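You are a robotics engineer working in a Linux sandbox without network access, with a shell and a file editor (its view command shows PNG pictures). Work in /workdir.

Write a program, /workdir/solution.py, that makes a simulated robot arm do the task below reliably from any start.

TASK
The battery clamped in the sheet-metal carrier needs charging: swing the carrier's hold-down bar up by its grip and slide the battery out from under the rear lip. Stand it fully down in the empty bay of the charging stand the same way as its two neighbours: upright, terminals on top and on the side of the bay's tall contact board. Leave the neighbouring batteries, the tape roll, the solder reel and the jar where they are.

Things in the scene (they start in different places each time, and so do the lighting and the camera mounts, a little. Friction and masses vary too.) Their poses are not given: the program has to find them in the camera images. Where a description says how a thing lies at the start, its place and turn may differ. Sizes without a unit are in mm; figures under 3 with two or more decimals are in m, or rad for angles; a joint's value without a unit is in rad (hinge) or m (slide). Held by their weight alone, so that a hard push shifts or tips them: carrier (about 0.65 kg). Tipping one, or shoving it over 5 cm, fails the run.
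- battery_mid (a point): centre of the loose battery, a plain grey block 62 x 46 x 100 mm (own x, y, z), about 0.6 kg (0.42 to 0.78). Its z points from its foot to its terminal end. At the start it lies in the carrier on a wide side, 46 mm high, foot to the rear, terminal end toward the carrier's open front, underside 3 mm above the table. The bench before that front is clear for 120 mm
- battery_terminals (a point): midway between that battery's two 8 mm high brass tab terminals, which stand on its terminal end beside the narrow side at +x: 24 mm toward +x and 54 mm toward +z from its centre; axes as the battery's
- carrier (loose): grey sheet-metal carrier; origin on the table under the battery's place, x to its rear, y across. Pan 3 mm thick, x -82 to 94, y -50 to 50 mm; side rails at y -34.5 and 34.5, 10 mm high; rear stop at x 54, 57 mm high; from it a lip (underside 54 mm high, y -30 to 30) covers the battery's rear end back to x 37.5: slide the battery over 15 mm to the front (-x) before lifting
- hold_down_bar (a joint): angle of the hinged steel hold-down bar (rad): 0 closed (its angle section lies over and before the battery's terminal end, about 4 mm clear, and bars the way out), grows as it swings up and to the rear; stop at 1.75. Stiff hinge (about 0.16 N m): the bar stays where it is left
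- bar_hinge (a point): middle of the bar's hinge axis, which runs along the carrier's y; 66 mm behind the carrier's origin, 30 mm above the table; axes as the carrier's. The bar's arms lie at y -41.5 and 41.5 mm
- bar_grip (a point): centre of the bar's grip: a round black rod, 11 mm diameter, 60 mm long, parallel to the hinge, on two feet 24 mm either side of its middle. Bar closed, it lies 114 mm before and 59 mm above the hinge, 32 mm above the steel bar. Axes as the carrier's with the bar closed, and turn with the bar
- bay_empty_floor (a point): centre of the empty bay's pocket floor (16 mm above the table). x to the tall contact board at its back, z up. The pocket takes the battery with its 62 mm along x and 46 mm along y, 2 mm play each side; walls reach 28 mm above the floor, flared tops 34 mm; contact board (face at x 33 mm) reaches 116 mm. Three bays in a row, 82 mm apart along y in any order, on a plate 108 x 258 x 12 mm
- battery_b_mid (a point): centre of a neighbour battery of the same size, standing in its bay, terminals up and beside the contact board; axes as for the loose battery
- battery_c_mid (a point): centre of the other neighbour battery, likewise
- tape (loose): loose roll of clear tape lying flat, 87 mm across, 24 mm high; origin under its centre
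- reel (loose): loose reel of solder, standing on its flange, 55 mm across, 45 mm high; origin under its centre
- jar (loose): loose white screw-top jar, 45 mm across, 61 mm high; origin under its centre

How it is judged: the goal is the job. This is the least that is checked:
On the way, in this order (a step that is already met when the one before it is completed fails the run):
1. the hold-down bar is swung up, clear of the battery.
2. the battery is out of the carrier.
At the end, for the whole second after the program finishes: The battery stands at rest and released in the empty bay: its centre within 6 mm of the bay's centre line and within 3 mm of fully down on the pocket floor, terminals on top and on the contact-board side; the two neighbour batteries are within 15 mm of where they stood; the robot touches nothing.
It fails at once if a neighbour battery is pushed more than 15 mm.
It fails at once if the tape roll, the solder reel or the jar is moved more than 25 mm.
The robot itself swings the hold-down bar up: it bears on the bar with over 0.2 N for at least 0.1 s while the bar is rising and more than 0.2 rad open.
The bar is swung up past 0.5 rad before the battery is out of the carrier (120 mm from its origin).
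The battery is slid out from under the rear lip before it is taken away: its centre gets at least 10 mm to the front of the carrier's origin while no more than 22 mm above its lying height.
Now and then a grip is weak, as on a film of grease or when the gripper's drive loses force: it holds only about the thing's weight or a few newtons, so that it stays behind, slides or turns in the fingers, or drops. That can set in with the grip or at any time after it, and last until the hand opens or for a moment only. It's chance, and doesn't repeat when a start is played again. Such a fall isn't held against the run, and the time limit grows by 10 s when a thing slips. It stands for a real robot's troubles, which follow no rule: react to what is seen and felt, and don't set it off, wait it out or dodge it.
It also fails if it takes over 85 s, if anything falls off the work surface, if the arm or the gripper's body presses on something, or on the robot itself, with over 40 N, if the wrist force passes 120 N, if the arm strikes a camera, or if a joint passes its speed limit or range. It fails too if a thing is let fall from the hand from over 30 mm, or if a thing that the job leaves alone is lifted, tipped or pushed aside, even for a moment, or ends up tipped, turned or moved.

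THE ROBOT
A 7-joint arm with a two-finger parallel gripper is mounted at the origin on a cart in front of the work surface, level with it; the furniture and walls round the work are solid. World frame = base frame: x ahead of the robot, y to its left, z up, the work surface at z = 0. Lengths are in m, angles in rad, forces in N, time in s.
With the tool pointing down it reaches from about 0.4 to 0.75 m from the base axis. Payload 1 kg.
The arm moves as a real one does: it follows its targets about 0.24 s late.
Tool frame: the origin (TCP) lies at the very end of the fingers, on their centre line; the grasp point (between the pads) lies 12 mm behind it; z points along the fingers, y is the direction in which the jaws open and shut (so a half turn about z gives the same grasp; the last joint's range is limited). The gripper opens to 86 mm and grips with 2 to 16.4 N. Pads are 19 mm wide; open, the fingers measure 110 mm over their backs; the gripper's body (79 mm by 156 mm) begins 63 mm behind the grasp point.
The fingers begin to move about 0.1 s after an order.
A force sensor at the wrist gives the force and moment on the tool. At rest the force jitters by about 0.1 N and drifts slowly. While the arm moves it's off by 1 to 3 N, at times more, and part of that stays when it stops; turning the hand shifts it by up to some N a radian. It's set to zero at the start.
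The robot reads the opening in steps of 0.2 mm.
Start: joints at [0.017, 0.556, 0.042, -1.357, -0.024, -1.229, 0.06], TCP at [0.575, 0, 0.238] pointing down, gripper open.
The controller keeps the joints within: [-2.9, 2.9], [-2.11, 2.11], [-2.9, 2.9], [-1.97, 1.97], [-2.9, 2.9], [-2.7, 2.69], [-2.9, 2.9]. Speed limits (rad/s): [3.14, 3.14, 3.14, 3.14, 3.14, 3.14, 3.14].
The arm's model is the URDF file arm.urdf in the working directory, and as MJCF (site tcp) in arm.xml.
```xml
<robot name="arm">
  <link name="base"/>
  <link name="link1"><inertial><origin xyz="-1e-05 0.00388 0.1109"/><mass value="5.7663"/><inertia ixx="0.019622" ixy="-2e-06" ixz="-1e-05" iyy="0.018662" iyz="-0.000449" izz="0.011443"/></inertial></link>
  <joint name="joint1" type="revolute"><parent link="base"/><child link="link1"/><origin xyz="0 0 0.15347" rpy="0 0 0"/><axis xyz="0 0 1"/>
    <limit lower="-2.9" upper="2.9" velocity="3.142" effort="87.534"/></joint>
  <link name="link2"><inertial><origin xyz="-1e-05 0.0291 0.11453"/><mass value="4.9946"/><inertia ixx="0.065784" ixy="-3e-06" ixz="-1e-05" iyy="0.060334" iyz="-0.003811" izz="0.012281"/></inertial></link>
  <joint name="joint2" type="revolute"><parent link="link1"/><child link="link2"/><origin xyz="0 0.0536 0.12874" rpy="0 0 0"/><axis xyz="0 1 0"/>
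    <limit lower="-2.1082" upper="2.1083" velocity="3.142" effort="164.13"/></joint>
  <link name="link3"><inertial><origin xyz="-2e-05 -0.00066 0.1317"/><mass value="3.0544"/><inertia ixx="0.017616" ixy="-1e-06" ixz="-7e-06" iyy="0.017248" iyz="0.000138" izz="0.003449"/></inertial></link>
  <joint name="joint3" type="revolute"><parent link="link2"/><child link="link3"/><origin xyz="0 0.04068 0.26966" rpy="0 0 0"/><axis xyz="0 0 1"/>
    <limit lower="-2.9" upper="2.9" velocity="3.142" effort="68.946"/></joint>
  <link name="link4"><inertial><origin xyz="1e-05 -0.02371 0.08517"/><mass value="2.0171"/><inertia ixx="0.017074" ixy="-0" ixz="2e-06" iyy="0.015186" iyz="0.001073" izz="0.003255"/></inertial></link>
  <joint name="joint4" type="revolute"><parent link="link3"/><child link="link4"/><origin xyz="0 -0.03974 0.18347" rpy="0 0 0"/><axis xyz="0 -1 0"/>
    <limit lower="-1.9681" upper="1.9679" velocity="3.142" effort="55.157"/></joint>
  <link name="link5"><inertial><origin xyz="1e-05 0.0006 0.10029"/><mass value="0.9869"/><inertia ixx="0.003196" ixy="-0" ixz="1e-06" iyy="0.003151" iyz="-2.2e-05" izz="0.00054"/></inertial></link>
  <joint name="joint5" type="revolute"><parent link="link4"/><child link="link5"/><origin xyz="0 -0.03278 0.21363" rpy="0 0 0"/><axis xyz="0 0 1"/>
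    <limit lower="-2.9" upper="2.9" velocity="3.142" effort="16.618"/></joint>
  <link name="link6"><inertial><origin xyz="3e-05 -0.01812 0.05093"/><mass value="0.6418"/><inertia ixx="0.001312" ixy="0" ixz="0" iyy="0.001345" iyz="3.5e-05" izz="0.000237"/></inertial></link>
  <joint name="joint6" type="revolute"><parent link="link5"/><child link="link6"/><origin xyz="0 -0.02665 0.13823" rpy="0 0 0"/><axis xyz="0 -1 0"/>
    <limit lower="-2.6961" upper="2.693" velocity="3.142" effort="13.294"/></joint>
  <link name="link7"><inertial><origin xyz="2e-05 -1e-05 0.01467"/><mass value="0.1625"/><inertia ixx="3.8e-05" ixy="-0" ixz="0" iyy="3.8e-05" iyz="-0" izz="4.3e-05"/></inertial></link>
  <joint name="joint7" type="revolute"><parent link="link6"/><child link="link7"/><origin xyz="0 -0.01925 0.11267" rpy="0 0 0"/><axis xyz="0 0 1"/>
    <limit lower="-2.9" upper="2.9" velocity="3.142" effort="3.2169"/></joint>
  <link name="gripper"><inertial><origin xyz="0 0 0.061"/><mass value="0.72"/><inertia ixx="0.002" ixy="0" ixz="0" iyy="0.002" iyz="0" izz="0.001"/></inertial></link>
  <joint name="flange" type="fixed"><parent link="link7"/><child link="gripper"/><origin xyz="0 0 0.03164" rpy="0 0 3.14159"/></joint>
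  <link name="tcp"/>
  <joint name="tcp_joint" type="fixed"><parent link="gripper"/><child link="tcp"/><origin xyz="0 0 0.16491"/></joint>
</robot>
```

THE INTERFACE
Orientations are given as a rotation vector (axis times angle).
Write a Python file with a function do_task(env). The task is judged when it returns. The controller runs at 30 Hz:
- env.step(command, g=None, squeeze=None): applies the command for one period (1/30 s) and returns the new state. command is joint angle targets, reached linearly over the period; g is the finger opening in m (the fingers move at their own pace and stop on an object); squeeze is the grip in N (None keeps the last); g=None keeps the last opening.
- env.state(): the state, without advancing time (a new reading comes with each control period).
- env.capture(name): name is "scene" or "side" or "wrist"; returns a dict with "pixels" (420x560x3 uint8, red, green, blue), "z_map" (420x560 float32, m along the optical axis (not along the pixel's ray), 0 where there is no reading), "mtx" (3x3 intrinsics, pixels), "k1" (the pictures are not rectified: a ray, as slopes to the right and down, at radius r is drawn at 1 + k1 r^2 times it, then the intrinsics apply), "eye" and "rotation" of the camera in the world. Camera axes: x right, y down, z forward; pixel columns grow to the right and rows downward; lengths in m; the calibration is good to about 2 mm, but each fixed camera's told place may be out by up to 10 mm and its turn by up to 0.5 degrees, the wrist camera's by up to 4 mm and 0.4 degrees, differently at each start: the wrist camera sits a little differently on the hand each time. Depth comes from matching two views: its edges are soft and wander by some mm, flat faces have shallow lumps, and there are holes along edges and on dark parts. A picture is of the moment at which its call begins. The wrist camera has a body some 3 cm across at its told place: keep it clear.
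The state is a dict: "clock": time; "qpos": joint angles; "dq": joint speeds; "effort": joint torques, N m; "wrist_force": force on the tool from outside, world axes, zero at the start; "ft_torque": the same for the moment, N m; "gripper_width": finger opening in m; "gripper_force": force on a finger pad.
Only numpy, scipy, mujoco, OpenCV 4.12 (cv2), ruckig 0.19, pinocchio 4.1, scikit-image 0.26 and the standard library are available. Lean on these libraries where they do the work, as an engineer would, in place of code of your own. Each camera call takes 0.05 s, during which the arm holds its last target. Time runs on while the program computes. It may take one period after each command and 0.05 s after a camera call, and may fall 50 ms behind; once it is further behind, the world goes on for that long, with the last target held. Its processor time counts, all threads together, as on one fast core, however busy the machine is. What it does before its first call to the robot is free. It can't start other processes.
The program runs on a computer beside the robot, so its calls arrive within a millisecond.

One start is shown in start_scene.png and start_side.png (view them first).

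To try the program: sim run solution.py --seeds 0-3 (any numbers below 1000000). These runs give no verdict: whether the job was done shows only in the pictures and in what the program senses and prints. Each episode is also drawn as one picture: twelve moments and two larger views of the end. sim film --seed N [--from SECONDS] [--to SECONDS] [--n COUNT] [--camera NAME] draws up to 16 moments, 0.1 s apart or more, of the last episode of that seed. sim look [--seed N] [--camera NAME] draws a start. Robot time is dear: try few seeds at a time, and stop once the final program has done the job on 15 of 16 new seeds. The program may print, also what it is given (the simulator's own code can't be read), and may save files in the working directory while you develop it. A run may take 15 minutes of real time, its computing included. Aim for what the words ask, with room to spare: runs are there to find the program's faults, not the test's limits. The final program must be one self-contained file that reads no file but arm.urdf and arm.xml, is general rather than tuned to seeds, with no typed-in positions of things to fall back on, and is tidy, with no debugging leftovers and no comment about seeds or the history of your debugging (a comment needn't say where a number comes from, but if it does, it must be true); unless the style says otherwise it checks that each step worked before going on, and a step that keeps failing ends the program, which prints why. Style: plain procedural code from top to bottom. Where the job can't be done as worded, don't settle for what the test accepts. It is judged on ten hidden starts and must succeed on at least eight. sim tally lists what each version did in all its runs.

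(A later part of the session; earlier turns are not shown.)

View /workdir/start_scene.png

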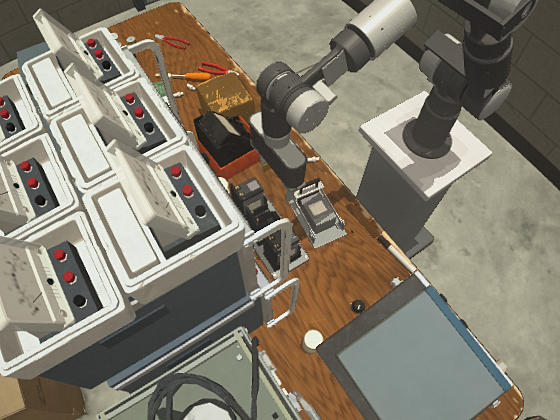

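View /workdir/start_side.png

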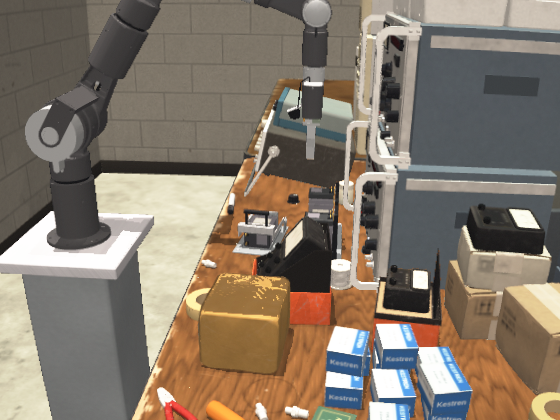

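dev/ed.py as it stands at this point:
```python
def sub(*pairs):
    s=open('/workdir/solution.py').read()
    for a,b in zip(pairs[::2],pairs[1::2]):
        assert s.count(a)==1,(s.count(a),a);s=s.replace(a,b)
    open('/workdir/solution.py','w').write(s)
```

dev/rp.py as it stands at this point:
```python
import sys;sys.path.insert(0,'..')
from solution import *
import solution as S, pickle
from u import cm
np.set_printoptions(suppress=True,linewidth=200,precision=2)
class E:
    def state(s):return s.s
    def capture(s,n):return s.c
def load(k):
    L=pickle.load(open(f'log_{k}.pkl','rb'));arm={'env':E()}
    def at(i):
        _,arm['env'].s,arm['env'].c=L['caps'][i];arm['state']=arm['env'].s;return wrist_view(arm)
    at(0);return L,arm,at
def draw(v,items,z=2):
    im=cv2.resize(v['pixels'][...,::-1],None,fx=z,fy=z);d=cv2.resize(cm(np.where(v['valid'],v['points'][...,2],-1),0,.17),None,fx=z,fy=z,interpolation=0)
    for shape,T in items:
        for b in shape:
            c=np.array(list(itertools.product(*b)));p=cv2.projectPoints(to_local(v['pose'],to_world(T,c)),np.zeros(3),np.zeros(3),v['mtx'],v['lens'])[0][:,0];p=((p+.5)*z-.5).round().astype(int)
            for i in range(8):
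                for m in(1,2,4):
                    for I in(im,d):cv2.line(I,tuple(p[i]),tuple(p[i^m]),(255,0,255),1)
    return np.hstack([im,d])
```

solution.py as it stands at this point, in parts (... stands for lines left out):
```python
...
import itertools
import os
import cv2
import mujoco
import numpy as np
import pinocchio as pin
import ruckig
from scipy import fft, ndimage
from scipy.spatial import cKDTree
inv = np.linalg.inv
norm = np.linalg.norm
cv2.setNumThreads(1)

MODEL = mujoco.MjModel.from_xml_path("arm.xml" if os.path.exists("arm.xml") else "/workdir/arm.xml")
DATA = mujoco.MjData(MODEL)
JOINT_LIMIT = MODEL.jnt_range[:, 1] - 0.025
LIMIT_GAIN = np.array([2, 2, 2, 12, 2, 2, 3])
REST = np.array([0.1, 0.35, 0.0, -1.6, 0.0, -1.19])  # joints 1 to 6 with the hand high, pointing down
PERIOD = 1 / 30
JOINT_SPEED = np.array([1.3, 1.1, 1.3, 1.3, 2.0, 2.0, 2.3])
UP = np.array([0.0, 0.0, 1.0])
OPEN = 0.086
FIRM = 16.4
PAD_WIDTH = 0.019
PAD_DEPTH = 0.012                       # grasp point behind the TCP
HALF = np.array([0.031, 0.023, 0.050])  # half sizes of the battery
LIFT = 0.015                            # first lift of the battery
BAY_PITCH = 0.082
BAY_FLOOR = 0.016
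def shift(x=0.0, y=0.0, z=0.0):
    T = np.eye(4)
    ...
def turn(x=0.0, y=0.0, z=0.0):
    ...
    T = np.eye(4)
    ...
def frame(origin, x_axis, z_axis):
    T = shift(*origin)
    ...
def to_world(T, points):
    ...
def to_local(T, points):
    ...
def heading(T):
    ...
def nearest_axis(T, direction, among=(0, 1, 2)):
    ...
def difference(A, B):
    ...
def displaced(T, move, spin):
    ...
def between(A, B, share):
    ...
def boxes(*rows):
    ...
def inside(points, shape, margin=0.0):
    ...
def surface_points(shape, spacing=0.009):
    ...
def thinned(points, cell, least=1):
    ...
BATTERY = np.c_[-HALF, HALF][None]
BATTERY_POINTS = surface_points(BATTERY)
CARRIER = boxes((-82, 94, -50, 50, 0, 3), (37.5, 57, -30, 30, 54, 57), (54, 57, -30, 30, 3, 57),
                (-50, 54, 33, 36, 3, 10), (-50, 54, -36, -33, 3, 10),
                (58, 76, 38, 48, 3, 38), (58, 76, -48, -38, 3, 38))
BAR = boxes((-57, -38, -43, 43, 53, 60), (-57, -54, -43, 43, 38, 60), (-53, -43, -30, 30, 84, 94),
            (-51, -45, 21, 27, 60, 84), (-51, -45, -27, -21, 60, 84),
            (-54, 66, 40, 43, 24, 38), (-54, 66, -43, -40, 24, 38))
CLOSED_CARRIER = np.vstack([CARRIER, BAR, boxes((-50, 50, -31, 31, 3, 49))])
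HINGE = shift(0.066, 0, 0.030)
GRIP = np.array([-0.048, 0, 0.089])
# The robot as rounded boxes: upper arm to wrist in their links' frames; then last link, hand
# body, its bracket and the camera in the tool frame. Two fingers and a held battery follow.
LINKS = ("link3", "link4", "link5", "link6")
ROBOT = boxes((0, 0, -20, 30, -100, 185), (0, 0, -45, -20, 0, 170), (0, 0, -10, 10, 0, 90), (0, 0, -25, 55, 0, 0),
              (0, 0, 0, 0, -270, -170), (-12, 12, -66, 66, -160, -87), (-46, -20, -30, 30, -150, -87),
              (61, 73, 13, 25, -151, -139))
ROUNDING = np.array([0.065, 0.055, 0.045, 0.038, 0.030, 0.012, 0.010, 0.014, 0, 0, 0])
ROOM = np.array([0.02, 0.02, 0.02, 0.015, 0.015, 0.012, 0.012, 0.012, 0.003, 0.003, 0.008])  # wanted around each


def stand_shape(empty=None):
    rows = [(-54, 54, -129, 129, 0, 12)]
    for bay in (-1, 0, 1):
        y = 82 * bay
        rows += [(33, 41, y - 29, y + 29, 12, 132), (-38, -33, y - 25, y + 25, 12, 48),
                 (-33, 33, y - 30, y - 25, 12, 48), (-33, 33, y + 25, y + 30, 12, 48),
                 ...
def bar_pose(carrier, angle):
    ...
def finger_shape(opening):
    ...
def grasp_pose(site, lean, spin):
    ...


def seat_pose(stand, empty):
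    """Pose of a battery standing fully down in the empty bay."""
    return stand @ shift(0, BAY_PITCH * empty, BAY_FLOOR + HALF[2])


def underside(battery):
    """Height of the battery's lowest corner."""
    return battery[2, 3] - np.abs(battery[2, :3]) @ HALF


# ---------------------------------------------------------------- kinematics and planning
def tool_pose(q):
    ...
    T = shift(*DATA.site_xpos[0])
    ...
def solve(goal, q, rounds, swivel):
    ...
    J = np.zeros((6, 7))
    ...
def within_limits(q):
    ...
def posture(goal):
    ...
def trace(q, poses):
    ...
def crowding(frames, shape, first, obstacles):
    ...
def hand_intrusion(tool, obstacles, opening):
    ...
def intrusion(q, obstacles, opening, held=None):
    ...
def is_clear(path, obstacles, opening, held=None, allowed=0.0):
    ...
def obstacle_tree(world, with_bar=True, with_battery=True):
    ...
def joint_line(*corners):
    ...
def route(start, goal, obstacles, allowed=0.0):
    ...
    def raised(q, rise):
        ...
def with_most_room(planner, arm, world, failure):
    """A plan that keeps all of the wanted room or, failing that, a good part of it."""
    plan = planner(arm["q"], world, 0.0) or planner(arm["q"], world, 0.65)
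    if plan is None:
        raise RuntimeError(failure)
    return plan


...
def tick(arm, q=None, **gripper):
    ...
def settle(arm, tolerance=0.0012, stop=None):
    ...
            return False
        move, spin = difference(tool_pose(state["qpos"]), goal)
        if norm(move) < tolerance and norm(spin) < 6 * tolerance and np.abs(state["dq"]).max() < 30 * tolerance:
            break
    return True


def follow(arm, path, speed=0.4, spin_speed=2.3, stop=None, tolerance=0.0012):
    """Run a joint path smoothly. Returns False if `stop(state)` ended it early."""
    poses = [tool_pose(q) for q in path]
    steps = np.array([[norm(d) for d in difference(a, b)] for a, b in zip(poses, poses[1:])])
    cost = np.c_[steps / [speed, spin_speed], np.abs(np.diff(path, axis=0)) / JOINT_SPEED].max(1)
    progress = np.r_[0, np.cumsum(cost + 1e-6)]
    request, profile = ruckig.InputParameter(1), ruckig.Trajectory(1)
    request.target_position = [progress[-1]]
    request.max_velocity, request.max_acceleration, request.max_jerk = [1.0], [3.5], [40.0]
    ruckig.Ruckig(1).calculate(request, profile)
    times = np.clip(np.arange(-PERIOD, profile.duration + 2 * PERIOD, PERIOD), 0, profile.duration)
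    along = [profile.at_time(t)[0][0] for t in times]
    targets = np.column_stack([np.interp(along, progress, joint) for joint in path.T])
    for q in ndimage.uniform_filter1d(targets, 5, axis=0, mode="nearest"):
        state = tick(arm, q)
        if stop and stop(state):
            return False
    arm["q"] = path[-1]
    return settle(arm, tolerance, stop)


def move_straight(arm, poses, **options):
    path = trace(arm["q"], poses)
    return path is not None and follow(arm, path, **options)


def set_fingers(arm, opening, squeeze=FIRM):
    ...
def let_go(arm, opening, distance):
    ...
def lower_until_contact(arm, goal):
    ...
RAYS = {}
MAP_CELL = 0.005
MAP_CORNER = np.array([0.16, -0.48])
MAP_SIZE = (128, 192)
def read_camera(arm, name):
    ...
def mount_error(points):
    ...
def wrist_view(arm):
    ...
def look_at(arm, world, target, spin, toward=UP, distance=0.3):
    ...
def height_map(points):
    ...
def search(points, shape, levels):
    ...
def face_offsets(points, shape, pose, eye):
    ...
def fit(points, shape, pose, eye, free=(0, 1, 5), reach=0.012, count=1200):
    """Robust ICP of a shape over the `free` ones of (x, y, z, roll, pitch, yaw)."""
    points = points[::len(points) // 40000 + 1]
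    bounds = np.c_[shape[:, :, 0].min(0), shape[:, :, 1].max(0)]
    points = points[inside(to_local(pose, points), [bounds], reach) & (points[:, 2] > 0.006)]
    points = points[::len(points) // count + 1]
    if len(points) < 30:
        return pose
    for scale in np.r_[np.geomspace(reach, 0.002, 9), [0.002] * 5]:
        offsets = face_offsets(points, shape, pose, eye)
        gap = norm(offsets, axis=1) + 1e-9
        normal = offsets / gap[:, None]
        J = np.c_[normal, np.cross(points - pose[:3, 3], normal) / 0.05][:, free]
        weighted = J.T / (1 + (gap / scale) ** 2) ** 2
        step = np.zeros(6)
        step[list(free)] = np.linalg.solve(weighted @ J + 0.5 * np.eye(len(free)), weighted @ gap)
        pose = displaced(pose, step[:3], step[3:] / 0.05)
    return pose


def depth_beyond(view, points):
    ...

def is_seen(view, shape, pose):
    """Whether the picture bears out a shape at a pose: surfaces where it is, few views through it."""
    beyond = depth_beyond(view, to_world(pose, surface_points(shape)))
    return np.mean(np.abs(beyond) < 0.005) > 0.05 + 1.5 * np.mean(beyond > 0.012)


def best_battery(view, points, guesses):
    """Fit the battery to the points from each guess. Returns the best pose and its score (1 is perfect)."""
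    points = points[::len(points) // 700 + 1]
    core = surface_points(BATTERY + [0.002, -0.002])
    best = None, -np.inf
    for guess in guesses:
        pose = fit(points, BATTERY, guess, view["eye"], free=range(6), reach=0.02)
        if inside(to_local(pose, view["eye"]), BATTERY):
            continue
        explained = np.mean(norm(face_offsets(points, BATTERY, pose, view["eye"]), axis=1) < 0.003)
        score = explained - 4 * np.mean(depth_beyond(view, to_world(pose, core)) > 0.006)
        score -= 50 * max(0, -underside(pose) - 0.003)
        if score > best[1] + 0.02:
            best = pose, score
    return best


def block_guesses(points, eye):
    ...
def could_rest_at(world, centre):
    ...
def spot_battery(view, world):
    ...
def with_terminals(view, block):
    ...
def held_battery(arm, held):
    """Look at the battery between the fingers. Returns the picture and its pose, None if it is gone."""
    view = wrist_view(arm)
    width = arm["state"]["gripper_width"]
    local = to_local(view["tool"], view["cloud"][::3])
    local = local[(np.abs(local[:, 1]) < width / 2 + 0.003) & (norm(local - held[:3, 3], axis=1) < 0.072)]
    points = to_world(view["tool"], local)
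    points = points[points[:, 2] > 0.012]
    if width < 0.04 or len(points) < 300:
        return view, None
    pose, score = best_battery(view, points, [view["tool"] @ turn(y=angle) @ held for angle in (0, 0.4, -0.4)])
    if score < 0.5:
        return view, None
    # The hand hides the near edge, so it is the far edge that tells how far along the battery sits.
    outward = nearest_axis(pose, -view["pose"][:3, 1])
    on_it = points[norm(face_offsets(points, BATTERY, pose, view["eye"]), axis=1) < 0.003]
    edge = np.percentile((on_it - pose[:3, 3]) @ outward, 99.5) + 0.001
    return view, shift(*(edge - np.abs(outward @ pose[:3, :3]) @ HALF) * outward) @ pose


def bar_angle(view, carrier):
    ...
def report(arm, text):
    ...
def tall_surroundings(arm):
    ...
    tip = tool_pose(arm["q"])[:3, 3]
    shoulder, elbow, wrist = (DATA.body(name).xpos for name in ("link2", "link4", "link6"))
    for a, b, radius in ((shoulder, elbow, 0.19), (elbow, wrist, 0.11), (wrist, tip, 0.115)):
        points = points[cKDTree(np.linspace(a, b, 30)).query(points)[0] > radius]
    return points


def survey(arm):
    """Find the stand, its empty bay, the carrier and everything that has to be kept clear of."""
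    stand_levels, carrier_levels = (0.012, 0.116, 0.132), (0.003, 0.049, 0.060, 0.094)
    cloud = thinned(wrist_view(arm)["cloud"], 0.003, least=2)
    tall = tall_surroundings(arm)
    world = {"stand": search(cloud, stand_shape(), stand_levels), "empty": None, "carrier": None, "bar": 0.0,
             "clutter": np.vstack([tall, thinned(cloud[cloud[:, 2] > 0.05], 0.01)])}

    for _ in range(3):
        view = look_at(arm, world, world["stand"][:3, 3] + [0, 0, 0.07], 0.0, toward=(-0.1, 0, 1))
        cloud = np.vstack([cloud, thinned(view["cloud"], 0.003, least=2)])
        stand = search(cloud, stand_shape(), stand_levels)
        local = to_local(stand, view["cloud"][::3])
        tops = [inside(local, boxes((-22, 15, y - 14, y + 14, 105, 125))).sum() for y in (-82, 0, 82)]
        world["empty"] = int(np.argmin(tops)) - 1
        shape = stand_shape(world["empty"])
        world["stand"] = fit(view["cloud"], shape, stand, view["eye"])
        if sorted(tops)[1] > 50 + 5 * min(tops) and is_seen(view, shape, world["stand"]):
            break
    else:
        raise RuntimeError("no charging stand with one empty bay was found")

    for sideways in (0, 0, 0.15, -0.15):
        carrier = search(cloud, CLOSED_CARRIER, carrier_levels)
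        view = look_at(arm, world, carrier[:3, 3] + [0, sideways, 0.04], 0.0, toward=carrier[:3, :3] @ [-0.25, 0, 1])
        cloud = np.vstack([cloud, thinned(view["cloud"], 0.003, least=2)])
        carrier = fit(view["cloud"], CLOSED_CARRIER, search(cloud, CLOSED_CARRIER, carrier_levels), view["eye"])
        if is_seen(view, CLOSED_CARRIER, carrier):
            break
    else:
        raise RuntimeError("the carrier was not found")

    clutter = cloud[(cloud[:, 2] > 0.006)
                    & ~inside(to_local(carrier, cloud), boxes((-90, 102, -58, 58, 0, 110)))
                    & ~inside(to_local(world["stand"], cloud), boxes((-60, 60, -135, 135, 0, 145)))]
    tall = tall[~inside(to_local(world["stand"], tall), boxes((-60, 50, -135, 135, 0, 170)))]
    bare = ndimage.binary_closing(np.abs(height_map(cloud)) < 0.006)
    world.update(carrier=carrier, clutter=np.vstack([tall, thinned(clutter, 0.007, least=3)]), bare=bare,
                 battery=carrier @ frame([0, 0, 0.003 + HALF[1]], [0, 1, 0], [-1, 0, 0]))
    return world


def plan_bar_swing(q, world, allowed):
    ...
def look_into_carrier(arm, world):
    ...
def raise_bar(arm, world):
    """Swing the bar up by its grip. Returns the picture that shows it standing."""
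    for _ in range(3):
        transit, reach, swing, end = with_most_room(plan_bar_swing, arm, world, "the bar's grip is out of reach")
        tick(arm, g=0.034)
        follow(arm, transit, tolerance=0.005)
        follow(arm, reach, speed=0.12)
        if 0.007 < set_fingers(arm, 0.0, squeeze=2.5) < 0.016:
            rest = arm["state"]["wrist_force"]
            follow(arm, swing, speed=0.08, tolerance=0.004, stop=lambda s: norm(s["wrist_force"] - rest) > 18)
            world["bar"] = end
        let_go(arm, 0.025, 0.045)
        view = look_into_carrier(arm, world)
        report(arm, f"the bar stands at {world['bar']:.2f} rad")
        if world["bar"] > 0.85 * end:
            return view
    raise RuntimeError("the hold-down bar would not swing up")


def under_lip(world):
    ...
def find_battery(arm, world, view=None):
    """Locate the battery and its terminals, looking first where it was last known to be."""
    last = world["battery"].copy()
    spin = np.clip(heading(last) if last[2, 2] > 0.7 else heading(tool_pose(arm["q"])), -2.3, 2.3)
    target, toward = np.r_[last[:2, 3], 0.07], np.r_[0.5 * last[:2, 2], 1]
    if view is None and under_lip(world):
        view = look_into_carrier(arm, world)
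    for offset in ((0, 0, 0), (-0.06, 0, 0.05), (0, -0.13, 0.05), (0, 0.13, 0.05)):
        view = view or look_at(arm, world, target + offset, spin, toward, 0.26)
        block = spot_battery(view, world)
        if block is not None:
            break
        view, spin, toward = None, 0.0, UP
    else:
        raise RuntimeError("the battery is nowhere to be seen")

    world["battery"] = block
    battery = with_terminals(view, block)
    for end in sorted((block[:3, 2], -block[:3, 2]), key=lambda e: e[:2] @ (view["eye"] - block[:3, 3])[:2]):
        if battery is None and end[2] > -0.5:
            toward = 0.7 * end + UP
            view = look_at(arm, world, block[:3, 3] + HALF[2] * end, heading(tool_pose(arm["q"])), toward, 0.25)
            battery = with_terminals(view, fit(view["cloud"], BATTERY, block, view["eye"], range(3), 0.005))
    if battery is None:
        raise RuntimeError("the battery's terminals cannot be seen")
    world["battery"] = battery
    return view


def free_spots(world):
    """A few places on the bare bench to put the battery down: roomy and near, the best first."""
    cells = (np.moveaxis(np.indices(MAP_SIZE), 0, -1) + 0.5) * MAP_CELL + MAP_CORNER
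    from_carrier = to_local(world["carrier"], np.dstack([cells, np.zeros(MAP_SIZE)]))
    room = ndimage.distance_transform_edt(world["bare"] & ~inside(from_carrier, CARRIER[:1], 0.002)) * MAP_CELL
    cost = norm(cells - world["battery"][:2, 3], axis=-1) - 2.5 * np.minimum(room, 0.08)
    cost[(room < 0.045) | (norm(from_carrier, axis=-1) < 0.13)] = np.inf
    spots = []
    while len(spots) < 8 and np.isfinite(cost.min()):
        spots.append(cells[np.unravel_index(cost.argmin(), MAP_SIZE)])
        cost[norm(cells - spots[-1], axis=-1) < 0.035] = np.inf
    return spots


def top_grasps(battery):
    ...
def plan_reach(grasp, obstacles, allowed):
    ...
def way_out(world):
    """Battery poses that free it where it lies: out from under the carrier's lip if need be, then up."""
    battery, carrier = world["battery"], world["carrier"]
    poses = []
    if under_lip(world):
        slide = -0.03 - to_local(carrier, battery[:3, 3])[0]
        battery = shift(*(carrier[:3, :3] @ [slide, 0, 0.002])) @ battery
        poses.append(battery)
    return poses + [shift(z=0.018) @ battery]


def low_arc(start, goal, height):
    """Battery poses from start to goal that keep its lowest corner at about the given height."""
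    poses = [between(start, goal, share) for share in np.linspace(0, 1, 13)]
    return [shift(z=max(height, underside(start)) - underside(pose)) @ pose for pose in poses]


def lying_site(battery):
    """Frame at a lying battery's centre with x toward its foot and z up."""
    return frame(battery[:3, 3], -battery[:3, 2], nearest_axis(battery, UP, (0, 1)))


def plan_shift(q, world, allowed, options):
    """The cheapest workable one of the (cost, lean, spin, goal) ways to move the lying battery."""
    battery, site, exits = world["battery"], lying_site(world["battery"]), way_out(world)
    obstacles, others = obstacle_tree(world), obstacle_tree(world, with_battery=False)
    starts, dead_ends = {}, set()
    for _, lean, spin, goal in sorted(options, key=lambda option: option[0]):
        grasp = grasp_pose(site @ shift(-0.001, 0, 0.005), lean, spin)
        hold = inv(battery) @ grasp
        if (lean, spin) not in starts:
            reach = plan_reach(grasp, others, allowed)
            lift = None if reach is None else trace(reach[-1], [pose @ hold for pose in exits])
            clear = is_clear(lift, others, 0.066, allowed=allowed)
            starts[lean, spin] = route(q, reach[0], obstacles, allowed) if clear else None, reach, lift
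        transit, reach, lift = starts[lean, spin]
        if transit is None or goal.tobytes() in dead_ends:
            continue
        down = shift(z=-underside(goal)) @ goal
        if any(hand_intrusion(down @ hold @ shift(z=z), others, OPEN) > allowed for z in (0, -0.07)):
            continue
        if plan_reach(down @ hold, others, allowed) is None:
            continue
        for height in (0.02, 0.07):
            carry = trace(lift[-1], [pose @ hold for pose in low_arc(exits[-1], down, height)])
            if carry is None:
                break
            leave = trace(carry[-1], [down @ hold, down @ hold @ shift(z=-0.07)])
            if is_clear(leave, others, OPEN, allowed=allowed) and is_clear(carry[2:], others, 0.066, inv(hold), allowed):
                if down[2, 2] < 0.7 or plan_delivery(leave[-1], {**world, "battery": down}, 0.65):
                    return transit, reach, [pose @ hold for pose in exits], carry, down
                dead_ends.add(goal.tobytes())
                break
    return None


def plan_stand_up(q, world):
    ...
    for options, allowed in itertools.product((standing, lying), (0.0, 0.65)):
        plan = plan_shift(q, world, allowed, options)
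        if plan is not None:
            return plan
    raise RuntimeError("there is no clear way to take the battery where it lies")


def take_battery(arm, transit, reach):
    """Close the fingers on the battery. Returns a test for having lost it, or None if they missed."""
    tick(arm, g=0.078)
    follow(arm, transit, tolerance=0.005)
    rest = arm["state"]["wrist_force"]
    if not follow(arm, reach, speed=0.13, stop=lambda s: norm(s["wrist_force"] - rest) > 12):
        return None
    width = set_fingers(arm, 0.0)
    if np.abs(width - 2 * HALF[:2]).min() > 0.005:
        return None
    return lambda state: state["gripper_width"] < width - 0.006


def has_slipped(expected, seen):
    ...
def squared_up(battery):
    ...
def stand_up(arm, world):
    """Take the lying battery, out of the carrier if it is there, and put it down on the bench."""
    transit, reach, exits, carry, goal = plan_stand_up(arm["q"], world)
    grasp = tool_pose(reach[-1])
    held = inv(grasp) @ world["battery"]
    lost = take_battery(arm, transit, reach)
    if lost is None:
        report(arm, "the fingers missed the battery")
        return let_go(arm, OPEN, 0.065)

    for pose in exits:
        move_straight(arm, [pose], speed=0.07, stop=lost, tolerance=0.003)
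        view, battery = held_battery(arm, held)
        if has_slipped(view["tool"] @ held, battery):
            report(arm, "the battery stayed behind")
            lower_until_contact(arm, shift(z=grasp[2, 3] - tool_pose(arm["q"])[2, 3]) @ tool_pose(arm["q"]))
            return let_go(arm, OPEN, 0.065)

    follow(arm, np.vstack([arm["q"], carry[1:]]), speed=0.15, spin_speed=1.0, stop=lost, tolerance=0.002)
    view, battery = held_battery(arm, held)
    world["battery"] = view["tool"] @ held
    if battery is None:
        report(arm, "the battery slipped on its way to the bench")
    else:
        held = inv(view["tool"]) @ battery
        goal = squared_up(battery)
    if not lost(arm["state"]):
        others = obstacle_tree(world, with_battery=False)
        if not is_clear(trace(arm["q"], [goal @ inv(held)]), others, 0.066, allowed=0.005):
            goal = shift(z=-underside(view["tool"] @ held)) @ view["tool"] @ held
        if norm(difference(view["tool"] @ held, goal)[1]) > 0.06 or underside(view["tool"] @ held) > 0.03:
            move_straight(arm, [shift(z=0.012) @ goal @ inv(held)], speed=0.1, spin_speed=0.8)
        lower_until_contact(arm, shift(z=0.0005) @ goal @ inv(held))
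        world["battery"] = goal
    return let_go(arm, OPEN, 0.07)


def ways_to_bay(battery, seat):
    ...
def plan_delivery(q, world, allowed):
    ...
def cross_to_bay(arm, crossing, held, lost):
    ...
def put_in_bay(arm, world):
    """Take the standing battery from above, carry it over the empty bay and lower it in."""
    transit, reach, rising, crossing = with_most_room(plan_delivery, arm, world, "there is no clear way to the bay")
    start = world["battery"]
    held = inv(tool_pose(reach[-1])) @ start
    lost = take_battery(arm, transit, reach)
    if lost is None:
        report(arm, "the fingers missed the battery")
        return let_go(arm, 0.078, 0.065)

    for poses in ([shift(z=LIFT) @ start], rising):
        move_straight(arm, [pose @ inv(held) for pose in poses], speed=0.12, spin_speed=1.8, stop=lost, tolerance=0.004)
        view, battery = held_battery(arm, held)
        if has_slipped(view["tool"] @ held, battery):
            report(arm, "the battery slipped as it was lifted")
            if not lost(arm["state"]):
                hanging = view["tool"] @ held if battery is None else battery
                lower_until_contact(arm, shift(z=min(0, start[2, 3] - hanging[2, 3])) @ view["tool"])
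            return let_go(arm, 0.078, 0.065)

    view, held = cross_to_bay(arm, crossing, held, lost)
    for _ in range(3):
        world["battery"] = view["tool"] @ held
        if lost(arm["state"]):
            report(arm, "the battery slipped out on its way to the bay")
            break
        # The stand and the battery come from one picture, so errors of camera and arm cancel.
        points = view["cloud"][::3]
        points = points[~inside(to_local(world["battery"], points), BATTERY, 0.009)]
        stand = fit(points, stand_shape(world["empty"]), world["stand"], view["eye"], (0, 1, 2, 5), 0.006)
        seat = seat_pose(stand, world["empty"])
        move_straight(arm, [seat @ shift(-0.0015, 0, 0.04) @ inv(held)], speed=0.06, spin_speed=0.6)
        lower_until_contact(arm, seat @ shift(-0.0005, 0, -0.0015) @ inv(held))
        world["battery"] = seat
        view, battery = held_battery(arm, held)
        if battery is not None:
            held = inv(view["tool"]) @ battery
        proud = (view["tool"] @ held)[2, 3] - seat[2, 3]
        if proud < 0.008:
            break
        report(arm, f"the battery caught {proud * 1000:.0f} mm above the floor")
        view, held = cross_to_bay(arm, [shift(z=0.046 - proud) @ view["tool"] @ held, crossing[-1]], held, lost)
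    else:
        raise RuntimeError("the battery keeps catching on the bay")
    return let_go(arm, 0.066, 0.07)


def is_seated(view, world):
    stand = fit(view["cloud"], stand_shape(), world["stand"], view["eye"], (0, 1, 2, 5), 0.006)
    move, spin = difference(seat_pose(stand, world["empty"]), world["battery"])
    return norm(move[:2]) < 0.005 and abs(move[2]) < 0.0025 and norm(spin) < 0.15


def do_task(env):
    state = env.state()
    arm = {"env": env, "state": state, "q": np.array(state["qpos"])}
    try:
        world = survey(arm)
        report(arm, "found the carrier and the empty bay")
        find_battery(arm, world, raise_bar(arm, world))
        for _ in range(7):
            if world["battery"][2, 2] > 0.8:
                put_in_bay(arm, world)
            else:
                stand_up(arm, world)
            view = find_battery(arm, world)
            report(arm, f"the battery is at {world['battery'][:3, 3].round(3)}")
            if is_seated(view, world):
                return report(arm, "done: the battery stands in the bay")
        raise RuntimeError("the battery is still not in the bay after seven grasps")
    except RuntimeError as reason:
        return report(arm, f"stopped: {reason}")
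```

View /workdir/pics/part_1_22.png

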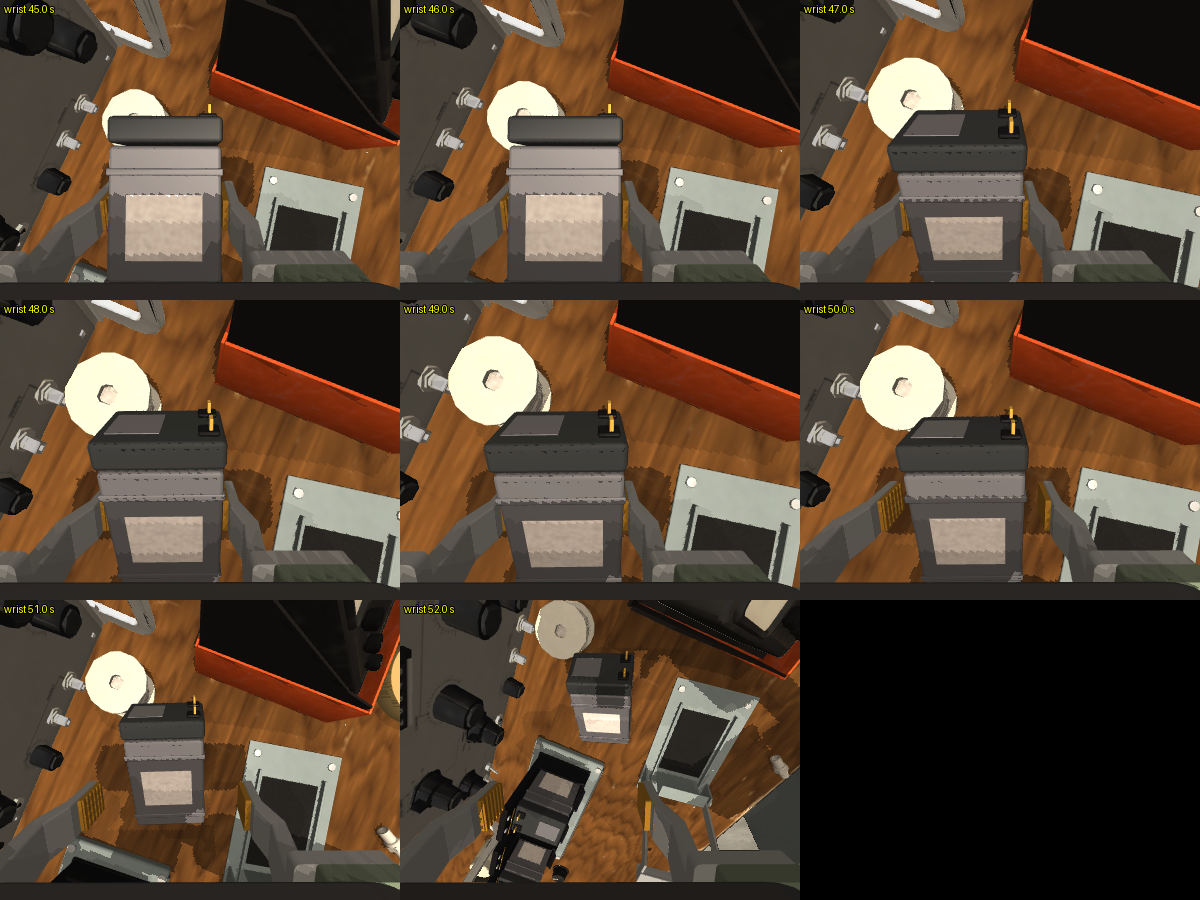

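```bash
cd /workdir/dev; python3 - <<'E'
from ed import sub
s=open('../solution.py').read()
def cut(a,b): return s[s.index(a):s.index(b)]
sub(
# constrained in-hand fit
cut('def fit(','    points = points[::len(points) // 40000'),'''def fit(points, shape, pose, eye, freedom=ON_TABLE, reach=0.012):
    """Robust ICP of a shape. The rows of `freedom` are the twists by which it may move."""
''','len(points) // count + 1','len(points) // 1200 + 1',
'''/ 0.05][:, free]''','''/ 0.05] @ freedom.T''',
'''        step = np.zeros(6)
        step[list(free)] = np.linalg.solve(weighted @ J + 0.5 * np.eye(len(free)), weighted @ gap)
''','''        step = np.linalg.solve(weighted @ J + np.eye(len(freedom)), weighted @ gap) @ freedom
''',
'RAYS = {}\n','''RAYS = {}
FREE = np.eye(6)                        # twists: moves along x, y, z and turns about them
ON_TABLE = FREE[[0, 1, 5]]
LEVEL = FREE[[0, 1, 2, 5]]
''',
'def best_battery(view, points, guesses):','def best_battery(view, points, guesses, freedom=FREE):','free=range(6), reach=0.02','freedom, reach=0.02',
'range(3), 0.005','FREE[:3], 0.005',
'''stand_shape(), world["stand"], view["eye"], (0, 1, 2, 5)''','''stand_shape(), world["stand"], view["eye"], LEVEL''','(0, 1, 2, 5)','LEVEL',
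'''    pose, score = best_battery(view, points, [view["tool"] @ turn(y=angle) @ held for angle in (0, 0.4, -0.4)])
''','''    guesses = [view["tool"] @ turn(y=angle) @ held for angle in (0, 0.4, -0.4)]
    between_pads = np.kron(np.eye(2), view["tool"][:3, :3].T)[[0, 2, 4]]
    pose, score = best_battery(view, points, guesses, between_pads)
''','width / 2 + 0.003) &','width / 2) &','if score < 0.5:','if score < 0.4:',
# bar tracking
'''stop=None, tolerance=0.0012):
    """Run a joint path smoothly. Returns False if `stop(state)` ended it early."""''','''stop=None, tolerance=0.0012, gain=0.0):
    """Run a joint path smoothly. Returns False if `stop(state)` ended it early.

    On slow paths `gain` integrates away the millimetres by which joint friction holds the arm back.
    """''',
'''    for q in ndimage.uniform_filter1d(targets, 5, axis=0, mode="nearest"):
        state = tick(arm, q)
''','''    targets = ndimage.uniform_filter1d(targets, 5, axis=0, mode="nearest")
    trim = np.zeros(7)
    for i, q in enumerate(targets):
        state = tick(arm, q + trim)
        trim = np.clip(trim + gain * (targets[max(0, i - LAG)] - state["qpos"]), -0.02, 0.02)
''','PERIOD = 1 / 30','PERIOD = 1 / 30\nLAG = 7                                 # periods by which the arm follows its targets',
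'''            follow(arm, swing, speed=0.08, tolerance=0.004, stop''','''            follow(arm, swing, speed=0.07, tolerance=0.004, gain=0.09,
                   stop''','squeeze=2.5','squeeze=2.0',
# obstacles
'def survey(arm):','''def solid_walls(points, stand):
    """Columns of points that close the sides of tall things, which the cameras see only in part.

    Whatever is tall behind the stand reaches out of the pictures and is taken to go all the way up.
    """
    points = points[points[:, 2] > 0.085]
    points[points[:, 0] > stand[0, 3] + 0.05, 2] = 0.55
    tops = ndimage.grey_closing(height_map(points), 7)
    rim = (tops > 0) & ~ndimage.binary_erosion(tops > 0, border_value=1)
    columns = [(*(MAP_CORNER + (cell + 0.5) * MAP_CELL), z)
               for cell, top in zip(np.argwhere(rim), tops[rim]) for z in np.arange(top, 0.01, -0.015)]
    return thinned(np.reshape(columns, (-1, 3)), 0.012)


def survey(arm):''',
'''    bare = ndimage''','''    clutter = np.vstack([tall, thinned(clutter, 0.007, least=3)])
    bare = ndimage''','clutter=np.vstack([tall, thinned(clutter, 0.007, least=3)])','clutter=np.vstack([clutter, solid_walls(clutter, world["stand"])])',
# spots
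cut('def free_spots','    cells = (np.move'),'''def free_spots(world, count):
    """Places on the bare bench to put the battery down: roomy and near, the best first."""
''','len(spots) < 8','len(spots) < count',
cut('def plan_shift','def take_battery'),'''def standing_options(world, count):
    """(cost, lean, spin, goal) ways to take the lying battery with a slanted hand and stand it up."""
    site = lying_site(world["battery"])
    options = []
    for (rank, spot), twist in itertools.product(enumerate(free_spots(world, count)), np.arange(-6, 7) * 0.3):
        goal = squared_up(shift(*spot) @ turn(z=heading(site) + twist) @ turn(y=np.pi / 2) @ inv(site) @ world["battery"])
        cost = 0.3 * rank + 0.3 * abs(twist) + 0.4 * abs(heading(goal))
        options += [(cost + 2 * abs(lean + 0.79) + 0.1 * spin, lean, spin, goal)
                    for lean in (-0.79, -0.93, -0.62, -0.48, -0.36) for spin in (0, np.pi)]
    return options


def lying_options(world, count):
    """Likewise, ways to lay it down elsewhere, crosswise to the arm so that a slanted hand can reach it."""
    site = lying_site(world["battery"])
    options = []
    for (rank, spot), yaw in itertools.product(enumerate(free_spots(world, count)), (1.6, 2.0, 2.4, -1.2, -1.6, -2.0)):
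        goal = squared_up(shift(*spot) @ turn(z=yaw) @ inv(site) @ world["battery"])
        options += [(0.3 * rank + abs(lean) - np.cos(yaw - heading(site)), lean, spin, goal)
                    for lean in (-0.6, -0.25, -0.12, 0, 0.3, 0.6) for spin in (0, np.pi)]
    return options


def has_footing(battery, obstacles):
    """Whether nothing stands on or over the patch of bench that the battery would take."""
    outline = to_world(battery, BATTERY_POINTS)[:, :2]
    near = obstacles.data[norm(obstacles.data[:, :2] - battery[:2, 3], axis=1) < 0.08, :2]
    return (cKDTree(outline).query(near)[0] > 0.012).all()


def leads_on(q, world):
    """Whether the next move can be planned from where the battery would be put down."""
    if is_upright(world["battery"]):
        return plan_delivery(q, world, TIGHT) is not None
    return plan_shift(q, world, TIGHT, standing_options(world, 3)) is not None


def plan_shift(q, world, allowed, options):
    """The cheapest workable one of the ways to move the lying battery, or None."""
    battery, site, exits = world["battery"], lying_site(world["battery"]), way_out(world)
    obstacles, others = obstacle_tree(world), obstacle_tree(world, with_battery=False)
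    starts, usable = {}, {}
    for _, lean, spin, goal in sorted(options, key=lambda option: option[0]):
        if (lean, spin) not in starts:
            hold = inv(battery) @ grasp_pose(site @ shift(-0.001, 0, 0.005), lean, spin)
            reach = plan_reach(battery @ hold, others, allowed)
            lift = None if reach is None else trace(reach[-1], [pose @ hold for pose in exits])
            clear = is_clear(lift, others, 0.066, allowed=allowed)
            starts[lean, spin] = route(q, reach[0], obstacles, allowed) if clear else None, reach, lift, hold
        transit, reach, lift, hold = starts[lean, spin]
        if transit is None:
            continue
        if id(goal) not in usable:
            usable[id(goal)] = has_footing(goal, others)
        if not usable[id(goal)] or plan_reach(goal @ hold, others, allowed) is None:
            continue
        for height in (0.02, 0.07, 0.19):
            carry = trace(lift[-1], [pose @ hold for pose in low_arc(exits[-1], goal, height)])
            leave = None if carry is None else trace(carry[-1], [goal @ hold, goal @ hold @ shift(z=-0.07)])
            if is_clear(leave, others, OPEN, allowed=allowed) and is_clear(carry[2:], others, 0.066, inv(hold), allowed):
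                if leads_on(leave[-1], {**world, "battery": goal}):
                    return transit, reach, exits, carry, goal
                usable[id(goal)] = False
                break
    return None


def plan_stand_up(q, world):
    """A way to stand the lying battery on the bench or, if there is none, to lay it where there is one."""
    for options, count, allowed in ((standing_options, 5, 0.0), (standing_options, 16, TIGHT),
                                    (lying_options, 16, TIGHT), (lying_options, 6, 0.95)):
        plan = plan_shift(q, world, allowed, options(world, count))
        if plan is not None:
            return plan
    raise RuntimeError("there is no clear way to take the battery where it lies")


''',
'''- underside(pose)) @ pose for pose in poses]''','''- underside(pose)) @ pose for pose in poses] + [shift(z=0.02) @ goal]''',
'''from start to goal that keep''','''from start to just above the goal that keep''',
'planner(arm["q"], world, 0.65)','planner(arm["q"], world, TIGHT)','# wanted around each\n','# wanted around each\nTIGHT = 0.65                            # share of that room which may be given up\n',
'def underside','''def is_upright(battery):
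    return battery[2, 2] > 0.8


def underside''','if world["battery"][2, 2] > 0.8:','if is_upright(world["battery"]):','if last[2, 2] > 0.7 else','if is_upright(last) else',
'''        battery = shift(*(carrier[:3, :3] @ [slide, 0, 0.002])) @ battery
        poses.append(battery)
    return poses + [shift(z=0.018) @ battery]''','''        eased = shift(z=0.0025) @ battery  # off the pan, so that the carrier is not dragged along
        battery = shift(*slide * carrier[:3, 0]) @ eased
        poses = [eased, battery]
    return poses + [shift(z=0.018) @ battery]''',
'move_straight(arm, [pose], speed=0.07, stop=lost, tolerance=0.003)','move_straight(arm, [pose @ inv(held)], speed=0.07, stop=lost, tolerance=0.0015)',
'others, 0.066, allowed=0.005)','others, 0.066, allowed=0.95)',
'''speed=0.1, spin_speed=0.8)''','''speed=0.06, spin_speed=0.8, stop=bump_test(arm, 12))''',
'''    rest = arm["state"]["wrist_force"]
    if not follow(arm, reach, speed=0.13, stop=lambda s: norm(s["wrist_force"] - rest) > 12):''','''    if not follow(arm, reach, speed=0.13, stop=bump_test(arm, 12)):''',
'''            rest = arm["state"]["wrist_force"]
            follow(arm, swing, speed=0.07, tolerance=0.004, gain=0.09,
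                   stop=lambda s: norm(s["wrist_force"] - rest) > 18)''','''            follow(arm, swing, speed=0.07, tolerance=0.004, gain=0.09, stop=bump_test(arm, 15))''',
'def move_straight','''def bump_test(arm, limit):
    """A stop test that fires when the wrist force has changed by more than the limit from now."""
    rest = arm["state"]["wrist_force"]
    return lambda state: norm(state["wrist_force"] - rest) > limit


def move_straight''',
)
E
cat > t8.py <<'E'
from rp import *
import time,glob
for f in sorted(glob.glob('log_*.pkl')):
  L,arm,at=load(f[4:-4]);w=L['world'];q=np.r_[REST,-1.5];arm['q']=q;w['bar']=with_most_room(plan_bar_swing,arm,w,'')[3]
  w['clutter']=np.vstack([w['clutter'],solid_walls(w['clutter'],w['stand'])]);print(f,w['carrier'][:2,3],len(w['clutter']),end=' ')
  try:
   for k in range(2):
    t=time.process_time();r=plan_stand_up(q,w);g=w['battery']=r[-1];print(g[:3,3],round(np.degrees(heading(g))),'lean',round(np.degrees(np.arccos(-tool_pose(r[1][-1])[2,2]))),'top %.2f t %.2f'%(max(tool_pose(q)[2,3] for q in r[3]),time.process_time()-t),end=' ')
    if is_upright(g):break
   r=with_most_room(plan_delivery,arm,w,'del');print(r[3][0][2,3].round(3))
  except RuntimeError as e:print(e,time.process_time()-t)
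E
OMP_NUM_THREADS=1 python3 t8.py
```

```text
log_827518.pkl [ 0.48 -0.1 ] 9944 [0.43 0.13 0.05] -151 lean 21 top 0.24 t 0.47 0.112
log_837394.pkl [ 0.46 -0.05] 9284 [ 0.4  -0.2   0.05] 142 lean 45 top 0.07 t 0.07 0.112
log_839404.pkl [ 0.46 -0.01] 8948 [ 0.44 -0.16  0.05] 152 lean 45 top 0.07 t 0.08 0.112
log_843122.pkl [0.47 0.01] 9334 [ 0.47 -0.14  0.05] 164 lean 45 top 0.07 t 0.17 0.192
log_846794.pkl [0.45 0.05] 9064 [ 0.48 -0.12  0.05] -161 lean 45 top 0.07 t 0.09 0.112
log_846805.pkl [0.45 0.11] 8921 [ 0.4  -0.04  0.05] 137 lean 45 top 0.07 t 0.10 0.112
log_849032.pkl [0.45 0.12] 9267 [ 0.43 -0.04  0.05] 151 lean 45 top 0.07 t 0.20 0.192
log_851571.pkl [0.45 0.07] 9026 [ 0.45 -0.1   0.05] -172 lean 45 top 0.07 t 0.24 0.192
log_852657.pkl [0.43 0.14] 9313 [ 0.47 -0.01  0.05] -151 lean 53 top 0.07 t 0.16 0.112
log_864585.pkl [0.45 0.14] 9206 [ 0.4  -0.01  0.05] -161 lean 21 top 0.08 t 0.13 0.112
log_866933.pkl [ 0.45 -0.02] 9112 [ 0.43 -0.17  0.05] 135 lean 45 top 0.07 t 0.10 0.112
```

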